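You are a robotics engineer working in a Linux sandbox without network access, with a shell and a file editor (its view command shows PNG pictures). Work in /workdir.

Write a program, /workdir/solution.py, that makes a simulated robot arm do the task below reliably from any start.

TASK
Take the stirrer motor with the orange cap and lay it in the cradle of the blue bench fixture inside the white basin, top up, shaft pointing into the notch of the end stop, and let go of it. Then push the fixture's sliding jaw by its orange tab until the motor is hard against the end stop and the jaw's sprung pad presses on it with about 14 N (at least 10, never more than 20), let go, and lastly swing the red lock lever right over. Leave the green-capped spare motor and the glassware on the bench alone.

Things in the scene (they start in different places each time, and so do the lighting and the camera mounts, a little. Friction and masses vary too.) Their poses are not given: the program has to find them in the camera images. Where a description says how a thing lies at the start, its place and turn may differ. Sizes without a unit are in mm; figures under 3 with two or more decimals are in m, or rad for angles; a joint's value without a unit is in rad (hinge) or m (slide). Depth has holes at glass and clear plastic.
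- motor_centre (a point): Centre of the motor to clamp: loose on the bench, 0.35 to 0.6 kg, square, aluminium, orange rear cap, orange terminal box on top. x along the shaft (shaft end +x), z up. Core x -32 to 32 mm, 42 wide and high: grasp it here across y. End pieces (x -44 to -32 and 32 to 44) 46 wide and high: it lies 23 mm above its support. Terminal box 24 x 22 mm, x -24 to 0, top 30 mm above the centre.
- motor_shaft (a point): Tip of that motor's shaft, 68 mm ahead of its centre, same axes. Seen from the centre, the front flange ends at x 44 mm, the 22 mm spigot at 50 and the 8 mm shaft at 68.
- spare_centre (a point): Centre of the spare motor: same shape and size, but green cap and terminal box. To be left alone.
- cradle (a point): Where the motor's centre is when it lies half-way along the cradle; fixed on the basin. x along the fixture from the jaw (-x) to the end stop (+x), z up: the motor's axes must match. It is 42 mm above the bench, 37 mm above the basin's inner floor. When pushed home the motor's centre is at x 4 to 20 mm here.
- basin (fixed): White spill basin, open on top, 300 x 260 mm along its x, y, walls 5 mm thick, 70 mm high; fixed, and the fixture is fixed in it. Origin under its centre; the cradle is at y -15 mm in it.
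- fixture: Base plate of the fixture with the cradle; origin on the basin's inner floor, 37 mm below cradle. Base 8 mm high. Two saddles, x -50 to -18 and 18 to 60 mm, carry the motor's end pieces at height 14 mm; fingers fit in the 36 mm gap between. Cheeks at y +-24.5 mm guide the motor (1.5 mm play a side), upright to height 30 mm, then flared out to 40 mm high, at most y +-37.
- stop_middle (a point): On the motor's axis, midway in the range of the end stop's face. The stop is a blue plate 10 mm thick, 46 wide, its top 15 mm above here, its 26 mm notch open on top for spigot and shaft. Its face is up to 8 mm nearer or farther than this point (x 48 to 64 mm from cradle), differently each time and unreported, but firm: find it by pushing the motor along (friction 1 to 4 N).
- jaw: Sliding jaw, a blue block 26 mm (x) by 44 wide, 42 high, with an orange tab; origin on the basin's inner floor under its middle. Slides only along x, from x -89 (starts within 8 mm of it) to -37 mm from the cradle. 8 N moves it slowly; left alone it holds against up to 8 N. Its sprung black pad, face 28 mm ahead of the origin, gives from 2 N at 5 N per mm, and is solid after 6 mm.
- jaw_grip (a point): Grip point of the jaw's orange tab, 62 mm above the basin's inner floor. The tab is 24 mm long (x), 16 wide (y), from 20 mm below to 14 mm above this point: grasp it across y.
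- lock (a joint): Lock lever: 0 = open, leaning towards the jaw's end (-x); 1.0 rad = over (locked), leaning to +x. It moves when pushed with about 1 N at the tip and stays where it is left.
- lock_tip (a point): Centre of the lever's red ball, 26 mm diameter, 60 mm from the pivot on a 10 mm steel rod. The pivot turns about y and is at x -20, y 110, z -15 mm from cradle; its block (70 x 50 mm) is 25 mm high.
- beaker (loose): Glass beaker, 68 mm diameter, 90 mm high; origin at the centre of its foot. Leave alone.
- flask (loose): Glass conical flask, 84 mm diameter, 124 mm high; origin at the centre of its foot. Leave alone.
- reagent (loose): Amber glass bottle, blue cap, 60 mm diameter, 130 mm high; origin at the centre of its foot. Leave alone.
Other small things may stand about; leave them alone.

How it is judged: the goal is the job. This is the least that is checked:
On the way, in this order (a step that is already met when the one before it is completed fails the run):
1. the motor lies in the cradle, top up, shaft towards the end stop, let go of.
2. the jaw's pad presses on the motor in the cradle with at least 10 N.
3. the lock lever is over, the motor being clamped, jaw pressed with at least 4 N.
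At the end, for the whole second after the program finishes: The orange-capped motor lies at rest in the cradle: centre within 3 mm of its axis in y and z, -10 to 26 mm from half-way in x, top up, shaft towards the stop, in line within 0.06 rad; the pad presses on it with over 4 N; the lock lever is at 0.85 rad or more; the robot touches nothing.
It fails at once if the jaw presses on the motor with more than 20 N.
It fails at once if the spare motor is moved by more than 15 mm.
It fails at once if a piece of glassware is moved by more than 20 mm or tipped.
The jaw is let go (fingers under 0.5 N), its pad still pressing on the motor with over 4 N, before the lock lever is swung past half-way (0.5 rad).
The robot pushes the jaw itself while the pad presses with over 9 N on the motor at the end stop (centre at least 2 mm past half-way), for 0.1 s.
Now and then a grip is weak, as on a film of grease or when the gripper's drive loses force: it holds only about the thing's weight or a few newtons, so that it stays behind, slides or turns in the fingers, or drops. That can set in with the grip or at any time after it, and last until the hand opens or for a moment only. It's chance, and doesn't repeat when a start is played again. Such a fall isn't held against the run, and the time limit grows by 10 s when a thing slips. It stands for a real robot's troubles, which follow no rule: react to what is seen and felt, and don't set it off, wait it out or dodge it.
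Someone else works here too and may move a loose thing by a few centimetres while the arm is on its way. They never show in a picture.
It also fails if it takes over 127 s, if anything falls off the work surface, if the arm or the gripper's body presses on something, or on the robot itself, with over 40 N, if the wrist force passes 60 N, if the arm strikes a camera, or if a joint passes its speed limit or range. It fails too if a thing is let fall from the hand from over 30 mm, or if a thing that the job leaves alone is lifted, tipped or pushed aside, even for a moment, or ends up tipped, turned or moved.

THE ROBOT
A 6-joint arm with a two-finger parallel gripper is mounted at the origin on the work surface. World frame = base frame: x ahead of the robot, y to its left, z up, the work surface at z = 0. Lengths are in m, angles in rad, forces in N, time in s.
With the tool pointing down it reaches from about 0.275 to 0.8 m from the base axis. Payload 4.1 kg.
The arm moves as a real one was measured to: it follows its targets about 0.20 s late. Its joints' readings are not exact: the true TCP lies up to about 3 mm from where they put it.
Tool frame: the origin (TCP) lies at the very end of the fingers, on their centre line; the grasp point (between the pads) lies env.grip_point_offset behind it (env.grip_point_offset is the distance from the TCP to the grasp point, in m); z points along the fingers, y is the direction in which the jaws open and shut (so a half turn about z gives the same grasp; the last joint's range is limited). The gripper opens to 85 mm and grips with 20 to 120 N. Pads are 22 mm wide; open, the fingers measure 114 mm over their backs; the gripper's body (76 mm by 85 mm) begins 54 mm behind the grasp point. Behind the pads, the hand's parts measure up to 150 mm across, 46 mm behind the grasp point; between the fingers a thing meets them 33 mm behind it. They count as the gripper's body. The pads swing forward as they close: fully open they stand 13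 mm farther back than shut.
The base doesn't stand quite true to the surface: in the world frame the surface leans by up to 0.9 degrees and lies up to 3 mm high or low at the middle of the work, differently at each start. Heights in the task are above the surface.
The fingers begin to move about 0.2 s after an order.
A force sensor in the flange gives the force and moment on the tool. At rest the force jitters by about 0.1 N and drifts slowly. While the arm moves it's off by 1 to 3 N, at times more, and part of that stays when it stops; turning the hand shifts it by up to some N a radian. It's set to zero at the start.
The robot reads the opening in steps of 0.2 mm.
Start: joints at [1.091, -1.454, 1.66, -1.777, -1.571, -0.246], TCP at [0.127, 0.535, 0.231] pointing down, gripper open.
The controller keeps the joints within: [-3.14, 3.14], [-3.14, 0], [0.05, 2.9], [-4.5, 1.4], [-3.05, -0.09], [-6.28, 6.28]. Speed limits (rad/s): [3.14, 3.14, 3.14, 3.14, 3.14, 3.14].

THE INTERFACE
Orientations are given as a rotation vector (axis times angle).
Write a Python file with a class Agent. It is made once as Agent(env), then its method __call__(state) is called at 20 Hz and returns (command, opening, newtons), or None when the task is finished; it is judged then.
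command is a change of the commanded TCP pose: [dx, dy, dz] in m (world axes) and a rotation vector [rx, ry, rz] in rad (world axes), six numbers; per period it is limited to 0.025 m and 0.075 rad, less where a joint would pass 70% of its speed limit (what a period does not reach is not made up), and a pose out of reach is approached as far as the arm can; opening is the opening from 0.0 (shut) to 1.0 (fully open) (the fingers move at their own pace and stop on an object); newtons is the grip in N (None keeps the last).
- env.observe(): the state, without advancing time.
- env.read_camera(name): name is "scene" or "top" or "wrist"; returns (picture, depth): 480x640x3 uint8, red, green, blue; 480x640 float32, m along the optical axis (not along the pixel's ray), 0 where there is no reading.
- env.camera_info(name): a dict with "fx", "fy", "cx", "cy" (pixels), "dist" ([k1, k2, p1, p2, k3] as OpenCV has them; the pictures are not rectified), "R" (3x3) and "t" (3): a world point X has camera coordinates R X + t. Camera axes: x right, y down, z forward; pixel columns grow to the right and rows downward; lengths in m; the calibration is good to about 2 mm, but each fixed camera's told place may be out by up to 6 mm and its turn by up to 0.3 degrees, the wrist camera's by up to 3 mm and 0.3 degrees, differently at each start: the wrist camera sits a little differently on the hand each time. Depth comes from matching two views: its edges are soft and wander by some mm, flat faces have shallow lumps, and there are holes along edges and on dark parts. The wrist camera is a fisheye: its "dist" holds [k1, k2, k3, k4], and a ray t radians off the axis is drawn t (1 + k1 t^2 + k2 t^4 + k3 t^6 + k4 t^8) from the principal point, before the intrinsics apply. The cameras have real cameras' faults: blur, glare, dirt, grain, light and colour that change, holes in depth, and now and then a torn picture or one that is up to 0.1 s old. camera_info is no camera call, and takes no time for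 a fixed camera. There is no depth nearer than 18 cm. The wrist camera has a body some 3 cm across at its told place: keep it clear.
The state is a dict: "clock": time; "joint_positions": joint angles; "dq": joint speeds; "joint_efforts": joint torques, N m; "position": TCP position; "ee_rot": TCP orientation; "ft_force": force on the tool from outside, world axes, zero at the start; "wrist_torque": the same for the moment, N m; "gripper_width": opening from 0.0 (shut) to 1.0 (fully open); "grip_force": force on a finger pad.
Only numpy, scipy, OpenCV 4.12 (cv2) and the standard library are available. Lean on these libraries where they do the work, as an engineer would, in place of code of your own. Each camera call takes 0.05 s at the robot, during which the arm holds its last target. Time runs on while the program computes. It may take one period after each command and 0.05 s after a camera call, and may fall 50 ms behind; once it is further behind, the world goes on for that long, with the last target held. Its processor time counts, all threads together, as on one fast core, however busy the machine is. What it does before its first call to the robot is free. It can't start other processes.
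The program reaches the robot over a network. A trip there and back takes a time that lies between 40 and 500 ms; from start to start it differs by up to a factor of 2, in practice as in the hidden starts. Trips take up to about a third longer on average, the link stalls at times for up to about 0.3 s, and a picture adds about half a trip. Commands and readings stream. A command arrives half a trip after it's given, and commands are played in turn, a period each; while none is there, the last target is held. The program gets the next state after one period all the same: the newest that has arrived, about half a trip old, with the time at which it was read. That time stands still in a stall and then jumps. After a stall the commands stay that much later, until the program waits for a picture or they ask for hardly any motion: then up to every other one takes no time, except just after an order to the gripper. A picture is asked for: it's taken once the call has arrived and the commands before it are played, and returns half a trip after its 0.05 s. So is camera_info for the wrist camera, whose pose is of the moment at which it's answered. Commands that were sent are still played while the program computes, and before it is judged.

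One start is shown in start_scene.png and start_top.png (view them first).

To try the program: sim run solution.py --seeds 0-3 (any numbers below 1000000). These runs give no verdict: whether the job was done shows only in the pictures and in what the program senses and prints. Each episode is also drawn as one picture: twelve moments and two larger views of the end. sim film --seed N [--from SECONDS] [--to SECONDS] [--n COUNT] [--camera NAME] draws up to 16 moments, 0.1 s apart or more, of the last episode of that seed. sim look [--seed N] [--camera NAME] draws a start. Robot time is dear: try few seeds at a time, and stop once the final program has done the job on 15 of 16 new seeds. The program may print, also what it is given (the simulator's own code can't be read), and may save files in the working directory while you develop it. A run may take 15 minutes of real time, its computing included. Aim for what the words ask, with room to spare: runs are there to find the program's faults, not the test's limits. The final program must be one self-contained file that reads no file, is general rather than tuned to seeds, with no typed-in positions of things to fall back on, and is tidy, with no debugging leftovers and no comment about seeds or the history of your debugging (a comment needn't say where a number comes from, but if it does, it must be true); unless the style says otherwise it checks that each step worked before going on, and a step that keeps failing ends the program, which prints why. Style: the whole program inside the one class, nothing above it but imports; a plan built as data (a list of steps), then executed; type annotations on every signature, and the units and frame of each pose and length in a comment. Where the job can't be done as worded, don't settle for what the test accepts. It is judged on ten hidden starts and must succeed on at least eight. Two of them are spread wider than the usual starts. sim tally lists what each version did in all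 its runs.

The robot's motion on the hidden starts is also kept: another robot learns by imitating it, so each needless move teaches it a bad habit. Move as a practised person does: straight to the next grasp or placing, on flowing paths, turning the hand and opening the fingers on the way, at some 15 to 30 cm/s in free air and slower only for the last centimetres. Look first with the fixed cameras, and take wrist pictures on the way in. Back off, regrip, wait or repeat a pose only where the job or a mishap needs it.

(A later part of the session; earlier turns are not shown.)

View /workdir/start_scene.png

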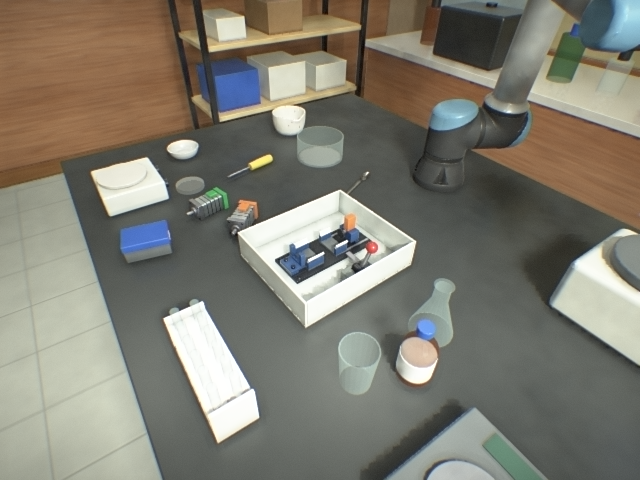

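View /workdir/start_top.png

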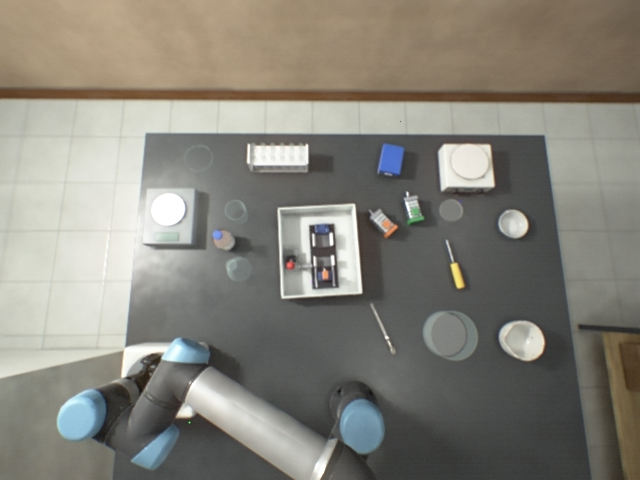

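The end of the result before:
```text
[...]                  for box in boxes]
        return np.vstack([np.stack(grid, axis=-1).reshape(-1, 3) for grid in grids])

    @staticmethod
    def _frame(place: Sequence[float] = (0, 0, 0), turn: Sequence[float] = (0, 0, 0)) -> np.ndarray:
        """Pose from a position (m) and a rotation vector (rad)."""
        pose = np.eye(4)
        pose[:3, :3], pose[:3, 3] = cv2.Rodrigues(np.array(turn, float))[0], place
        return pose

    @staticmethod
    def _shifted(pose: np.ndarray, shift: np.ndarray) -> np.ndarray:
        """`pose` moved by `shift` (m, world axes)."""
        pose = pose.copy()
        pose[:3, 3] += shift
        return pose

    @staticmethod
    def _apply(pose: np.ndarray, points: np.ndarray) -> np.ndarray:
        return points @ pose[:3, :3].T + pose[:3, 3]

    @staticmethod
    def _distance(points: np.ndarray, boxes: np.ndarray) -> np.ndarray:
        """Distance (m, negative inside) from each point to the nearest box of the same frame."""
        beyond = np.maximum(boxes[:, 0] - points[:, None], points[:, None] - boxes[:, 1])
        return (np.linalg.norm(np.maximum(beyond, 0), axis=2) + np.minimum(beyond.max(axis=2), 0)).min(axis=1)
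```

```bash
cd /workdir && md5sum solution.py && sim run solution.py --seeds 100-107 2>&1 | tail -70
```

```text
b702f63873a7626517b8fa9974698a2d  solution.py
seed 100: ran (29.52 s, 0.67 s of it while the program computed)
  peaks (forces smoothed over 0.04 s; joint_speed as a share of its limit): {'wrist_N': 26.1, 'joint_speed': 0.4}
  printed:
    The jaw's pad pressed with about 13.6 N.
    Done after 28.1 s.
seed 101: ran (27.76 s, 0.61 s of it while the program computed)
  peaks (forces smoothed over 0.04 s; joint_speed as a share of its limit): {'wrist_N': 24.81, 'joint_speed': 0.25}
  printed:
    The jaw's pad pressed with about 13.4 N.
    Done after 26.3 s.
seed 102: ran (29.27 s, 0.88 s of it while the program computed)
  peaks (forces smoothed over 0.04 s; joint_speed as a share of its limit): {'wrist_N': 25.38, 'joint_speed': 0.26}; upsets: ['motor was moved 26 mm at 4.8 s']
  printed:
    The jaw's pad pressed with about 13.4 N.
    Done after 27.8 s.
seed 103: ran (29.08 s, 0.57 s of it while the program computed)
  peaks (forces smoothed over 0.04 s; joint_speed as a share of its limit): {'wrist_N': 25.23, 'joint_speed': 0.26}; upsets: ['motor was moved 18 mm at 4.0 s']
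  printed:
    The jaw's pad pressed with about 13.5 N.
    Done after 27.7 s.
seed 104: ran (29.02 s, 0.6 s of it while the program computed)
  peaks (forces smoothed over 0.04 s; joint_speed as a share of its limit): {'wrist_N': 25.09, 'joint_speed': 0.28}
  printed:
    The jaw's pad pressed with about 13.2 N.
    Done after 27.6 s.
seed 105: ran (30.5 s, 0.85 s of it while the program computed)
  peaks (forces smoothed over 0.04 s; joint_speed as a share of its limit): {'wrist_N': 25.97, 'joint_speed': 0.28}; upsets: ['motor was moved 29 mm at 4.4 s']
  printed:
    8.8 s, carry motor: the motor slipped out of the fingers
    The jaw's pad pressed with about 14.1 N.
    Done after 29.1 s.
seed 106: ran (29.78 s, 0.74 s of it while the program computed)
  peaks (forces smoothed over 0.04 s; joint_speed as a share of its limit): {'wrist_N': 24.27, 'joint_speed': 0.25}
  printed:
    The jaw's pad pressed with about 13.4 N.
    Done after 28.3 s.
seed 107: ran (27.63 s, 0.7 s of it while the program computed)
  peaks (forces smoothed over 0.04 s; joint_speed as a share of its limit): {'wrist_N': 25.31, 'joint_speed': 0.29}
  printed:
    The jaw's pad pressed with about 13.3 N.
    Done after 26.1 s.
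seed 100 drawn, picture: /workdir/pics/film_46_100.png
seed 101 drawn, picture: /workdir/pics/film_46_101.png
seed 102 drawn, picture: /workdir/pics/film_46_102.png
seed 103 drawn, picture: /workdir/pics/film_46_103.png
seed 104 drawn, picture: /workdir/pics/film_46_104.png
seed 105 drawn, picture: /workdir/pics/film_46_105.png
seed 106 drawn, picture: /workdir/pics/film_46_106.png
seed 107 drawn, picture: /workdir/pics/film_46_107.png
8 run
```

View /workdir/pics/film_46_105.png

```bash
cd /workdir && python3 -c "
import cv2,numpy as np
ims=[cv2.imread(f'pics/film_46_{s}.png') for s in range(100,108)]
print(ims[0].shape)
ims=[i[675:] for i in ims]
cv2.imwrite('e1.png',np.vstack(ims[:4]));cv2.imwrite('e2.png',np.vstack(ims[4:]))"
```

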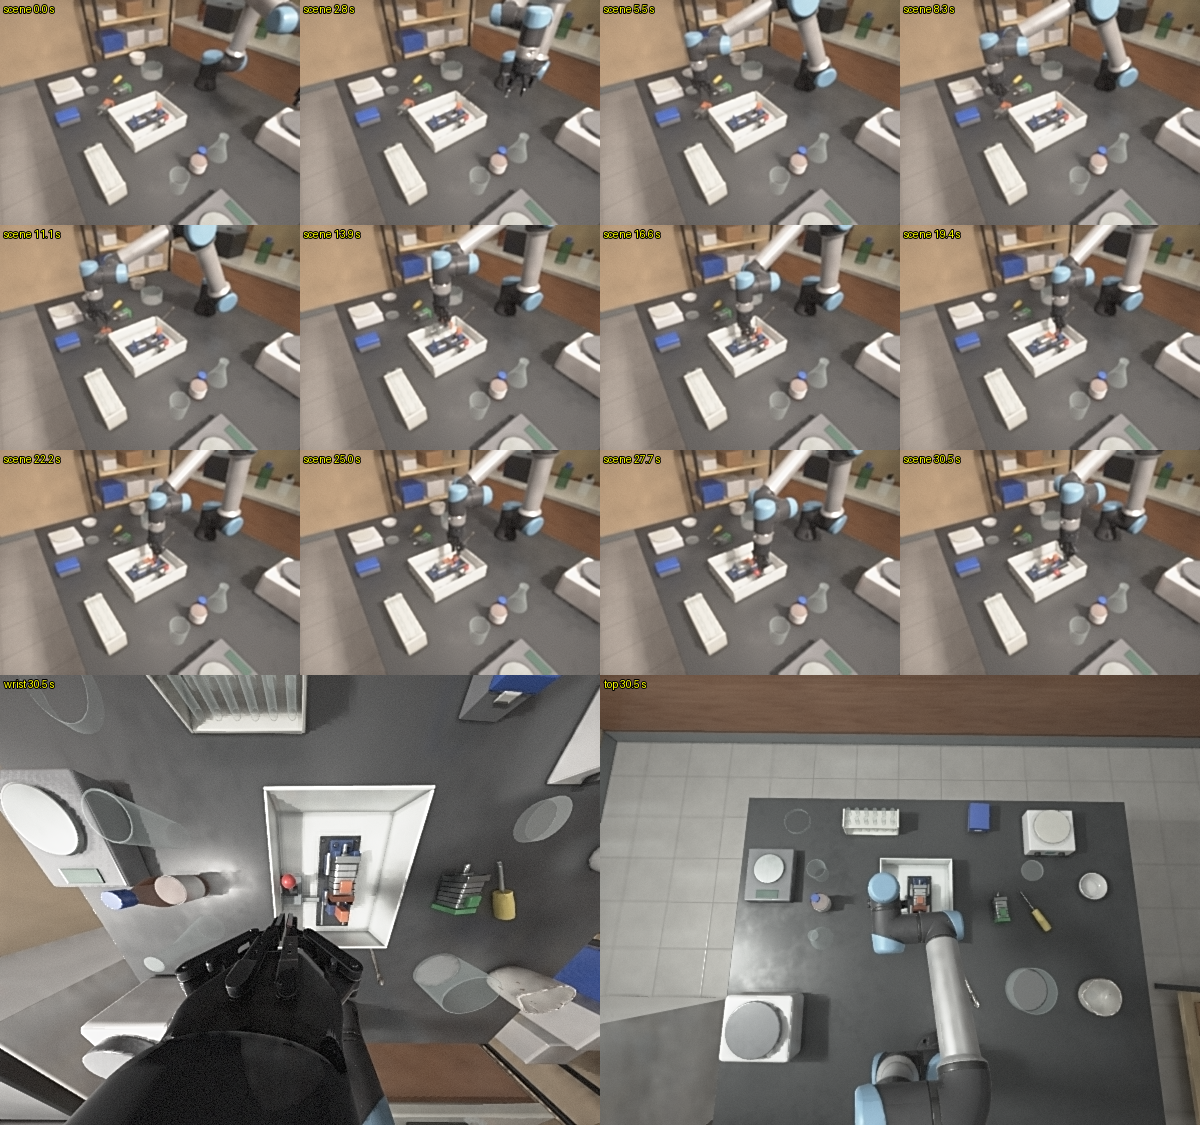

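```text
(1125, 1200, 3)
```

View /workdir/e1.png

View /workdir/e2.png

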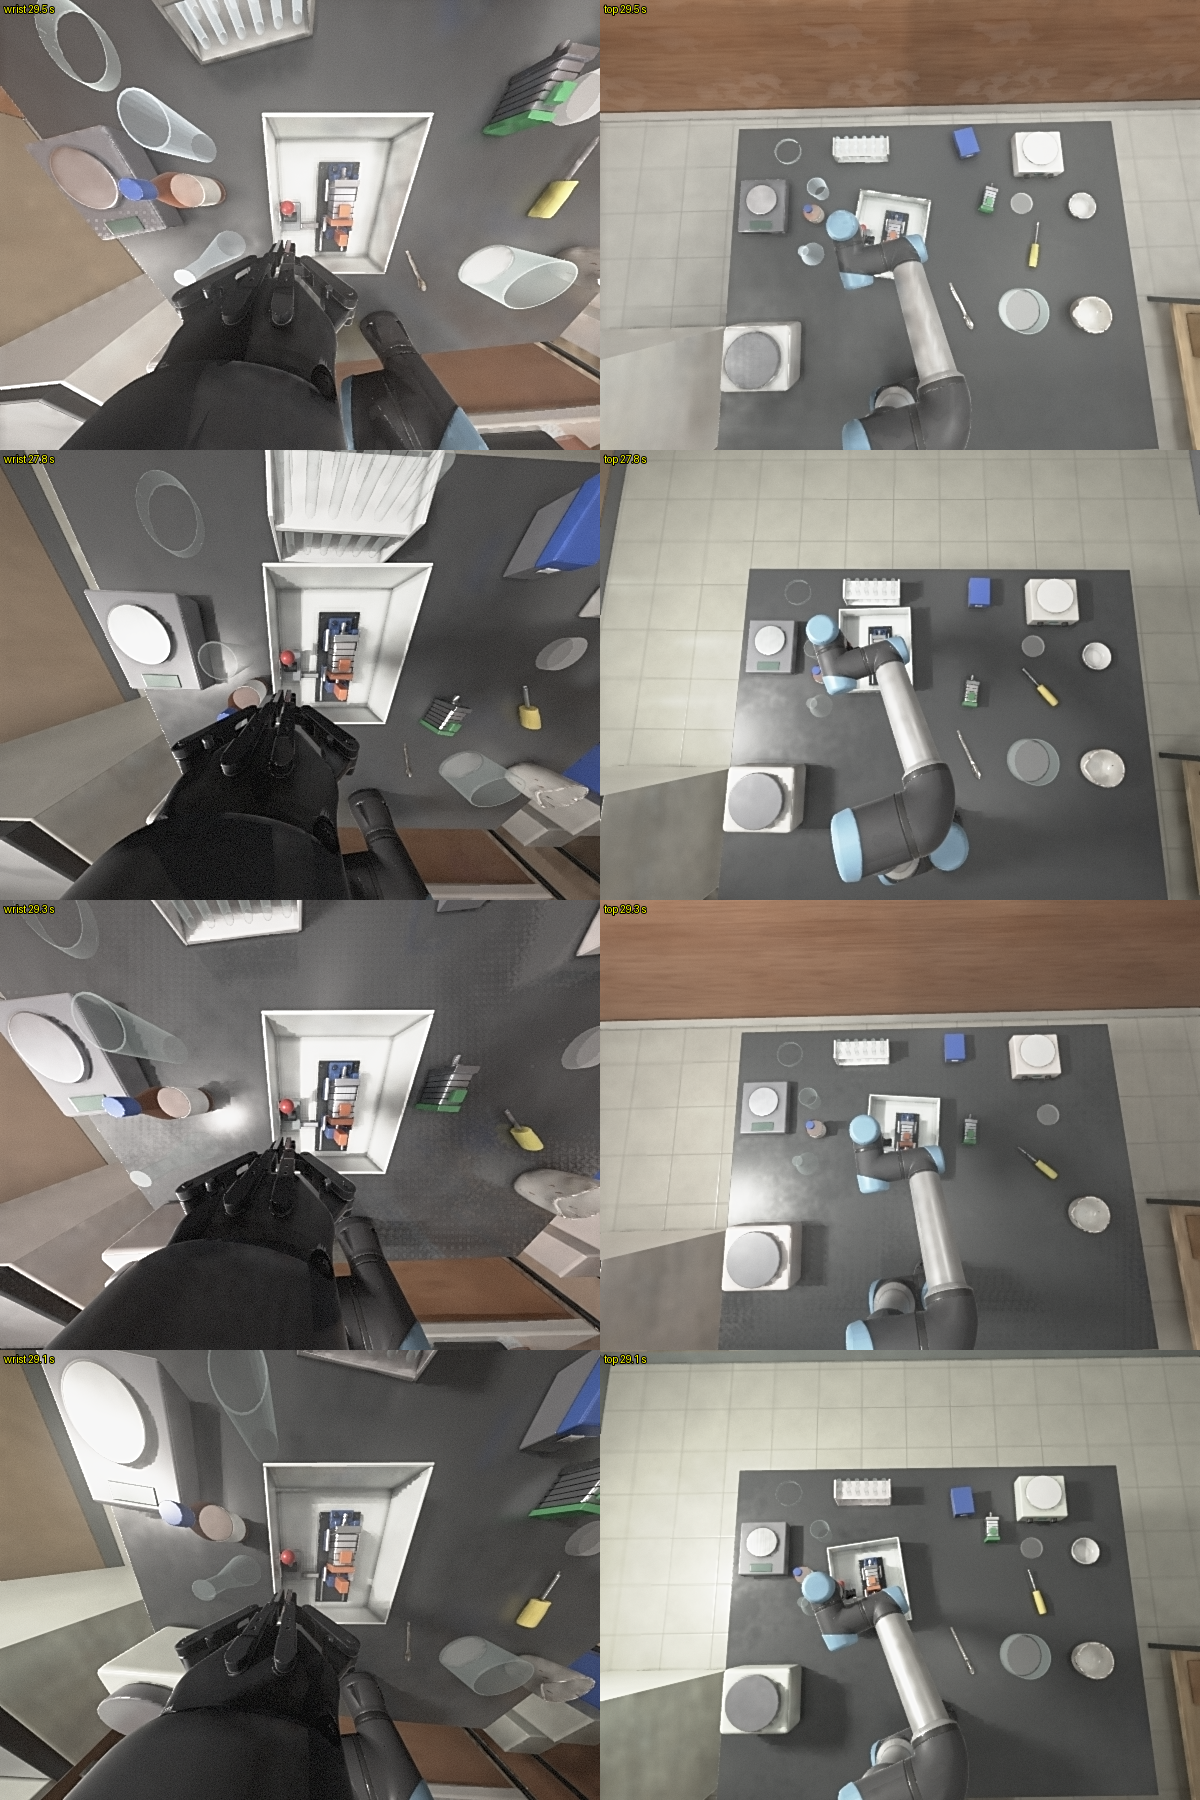

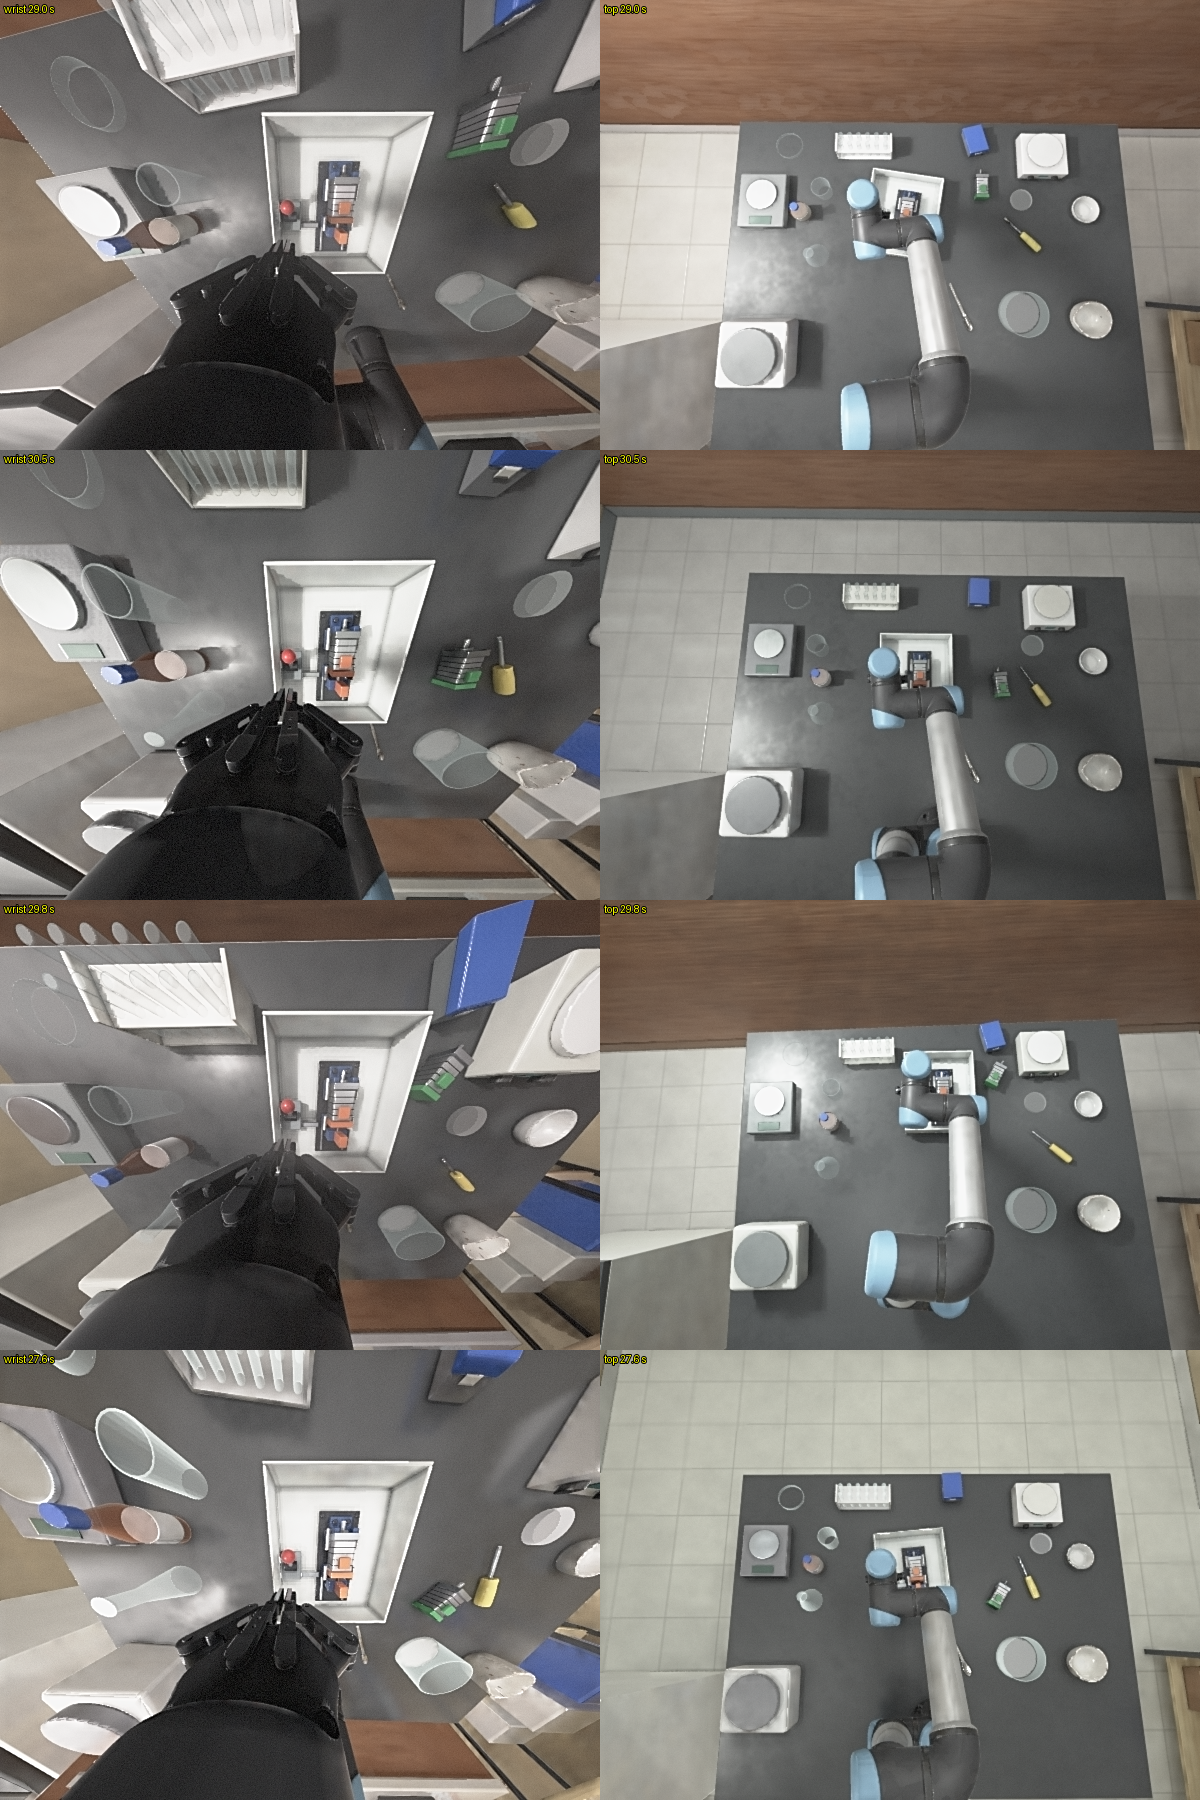

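```bash
cd /workdir && sim run solution.py --seeds 108-115 2>&1 | tail -70; python3 -c "
import cv2,numpy as np,glob
ims=[cv2.imread(sorted(glob.glob(f'pics/film_*_{s}.png'))[-1]) for s in range(108,116)]
ims=[cv2.resize(i[675+90:675+300,230:460],None,fx=2,fy=2,interpolation=cv2.INTER_CUBIC) for i in ims]
cv2.imwrite('e1.png',np.vstack([np.hstack(ims[:4]),np.hstack(ims[4:])]))"; sim tally | tail -3
```

```text
seed 108: ran (25.83 s, 0.65 s of it while the program computed)
  peaks (forces smoothed over 0.04 s; joint_speed as a share of its limit): {'wrist_N': 26.51, 'joint_speed': 0.28}; upsets: ['motor was moved 27 mm at 4.5 s']
  printed:
    The jaw's pad pressed with about 13.9 N.
    Done after 24.4 s.
seed 109: ran (26.65 s, 0.62 s of it while the program computed)
  peaks (forces smoothed over 0.04 s; joint_speed as a share of its limit): {'wrist_N': 24.9, 'joint_speed': 0.3}
  printed:
    The jaw's pad pressed with about 13.4 N.
    Done after 25.2 s.
seed 110: ran (27.28 s, 0.67 s of it while the program computed)
  peaks (forces smoothed over 0.04 s; joint_speed as a share of its limit): {'wrist_N': 24.79, 'joint_speed': 0.27}
  printed:
    The jaw's pad pressed with about 13.5 N.
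    Done after 25.9 s.
seed 111: ran (31.35 s, 0.69 s of it while the program computed)
  peaks (forces smoothed over 0.04 s; joint_speed as a share of its limit): {'wrist_N': 25.74, 'joint_speed': 0.31}
  printed:
    The jaw's pad pressed with about 13.4 N.
    Done after 29.9 s.
seed 112: ran (31.32 s, 0.62 s of it while the program computed)
  peaks (forces smoothed over 0.04 s; joint_speed as a share of its limit): {'wrist_N': 26.22, 'joint_speed': 0.38}
  printed:
    The jaw's pad pressed with about 13.9 N.
    Done after 29.8 s.
seed 113: ran (25.94 s, 0.61 s of it while the program computed)
  peaks (forces smoothed over 0.04 s; joint_speed as a share of its limit): {'wrist_N': 24.47, 'joint_speed': 0.24}
  printed:
    The jaw's pad pressed with about 13.7 N.
    Done after 24.5 s.
seed 114: ran (26.23 s, 0.62 s of it while the program computed)
  peaks (forces smoothed over 0.04 s; joint_speed as a share of its limit): {'wrist_N': 24.86, 'joint_speed': 0.31}
  printed:
    The jaw's pad pressed with about 13.5 N.
    Done after 24.8 s.
seed 115: ran (26.81 s, 0.64 s of it while the program computed)
  peaks (forces smoothed over 0.04 s; joint_speed as a share of its limit): {'wrist_N': 24.94, 'joint_speed': 0.24}
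  printed:
    The jaw's pad pressed with about 13.4 N.
    Done after 25.4 s.
seed 108 drawn, picture: /workdir/pics/film_54_108.png
seed 109 drawn, picture: /workdir/pics/film_54_109.png
seed 110 drawn, picture: /workdir/pics/film_54_110.png
seed 111 drawn, picture: /workdir/pics/film_54_111.png
seed 112 drawn, picture: /workdir/pics/film_54_112.png
seed 113 drawn, picture: /workdir/pics/film_54_113.png
seed 114 drawn, picture: /workdir/pics/film_54_114.png
seed 115 drawn, picture: /workdir/pics/film_54_115.png
8 run
version 17, dev.py: 1 runs, on seeds 12; peak wrist force 34 N, highest fall 0 mm, largest shift of a thing to be left alone 0 mm
version 18, dev.py: 6 runs, on seeds 14,19,23,32,45,54; peak wrist force 27 N, highest fall 0 mm, largest shift of a thing to be left alone 0 mm
version 19, solution.py as it stands: 16 runs, on seeds 100-115; peak wrist force 26 N, highest fall 0 mm, largest shift of a thing to be left alone 0 mm
```

View /workdir/e1.png

```bash
cd /workdir && md5sum solution.py; grep -niE "seed|debug|open\(|pickle|TODO" solution.py; sim tally | head -1
```

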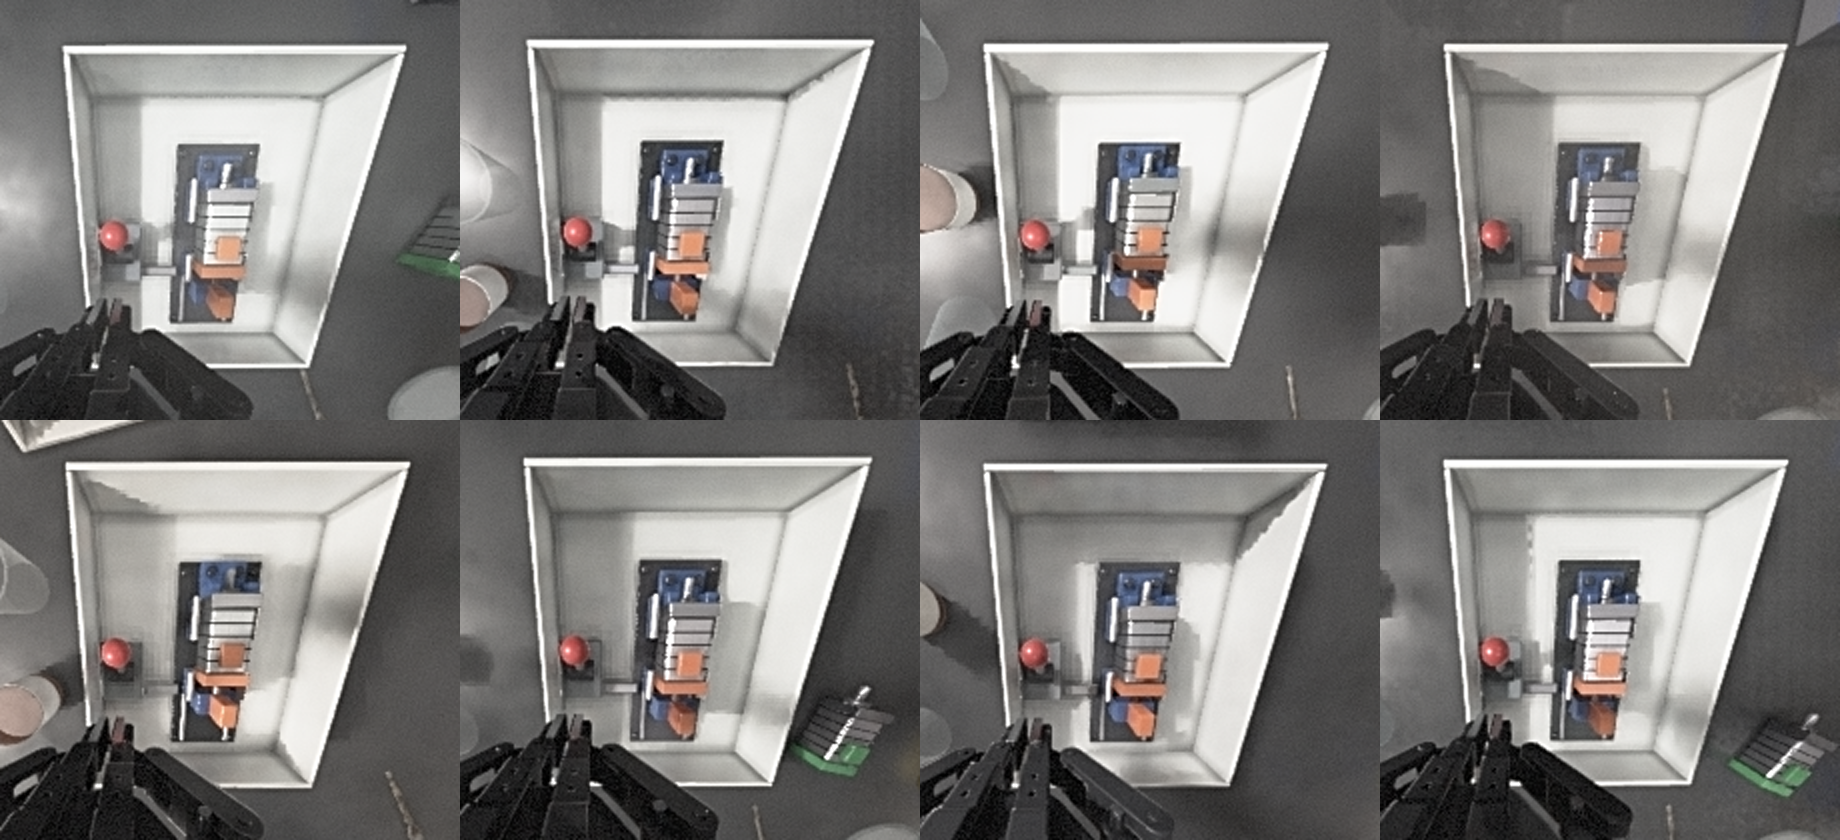

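```text
b702f63873a7626517b8fa9974698a2d  solution.py
versions 1-7: 15 runs
```

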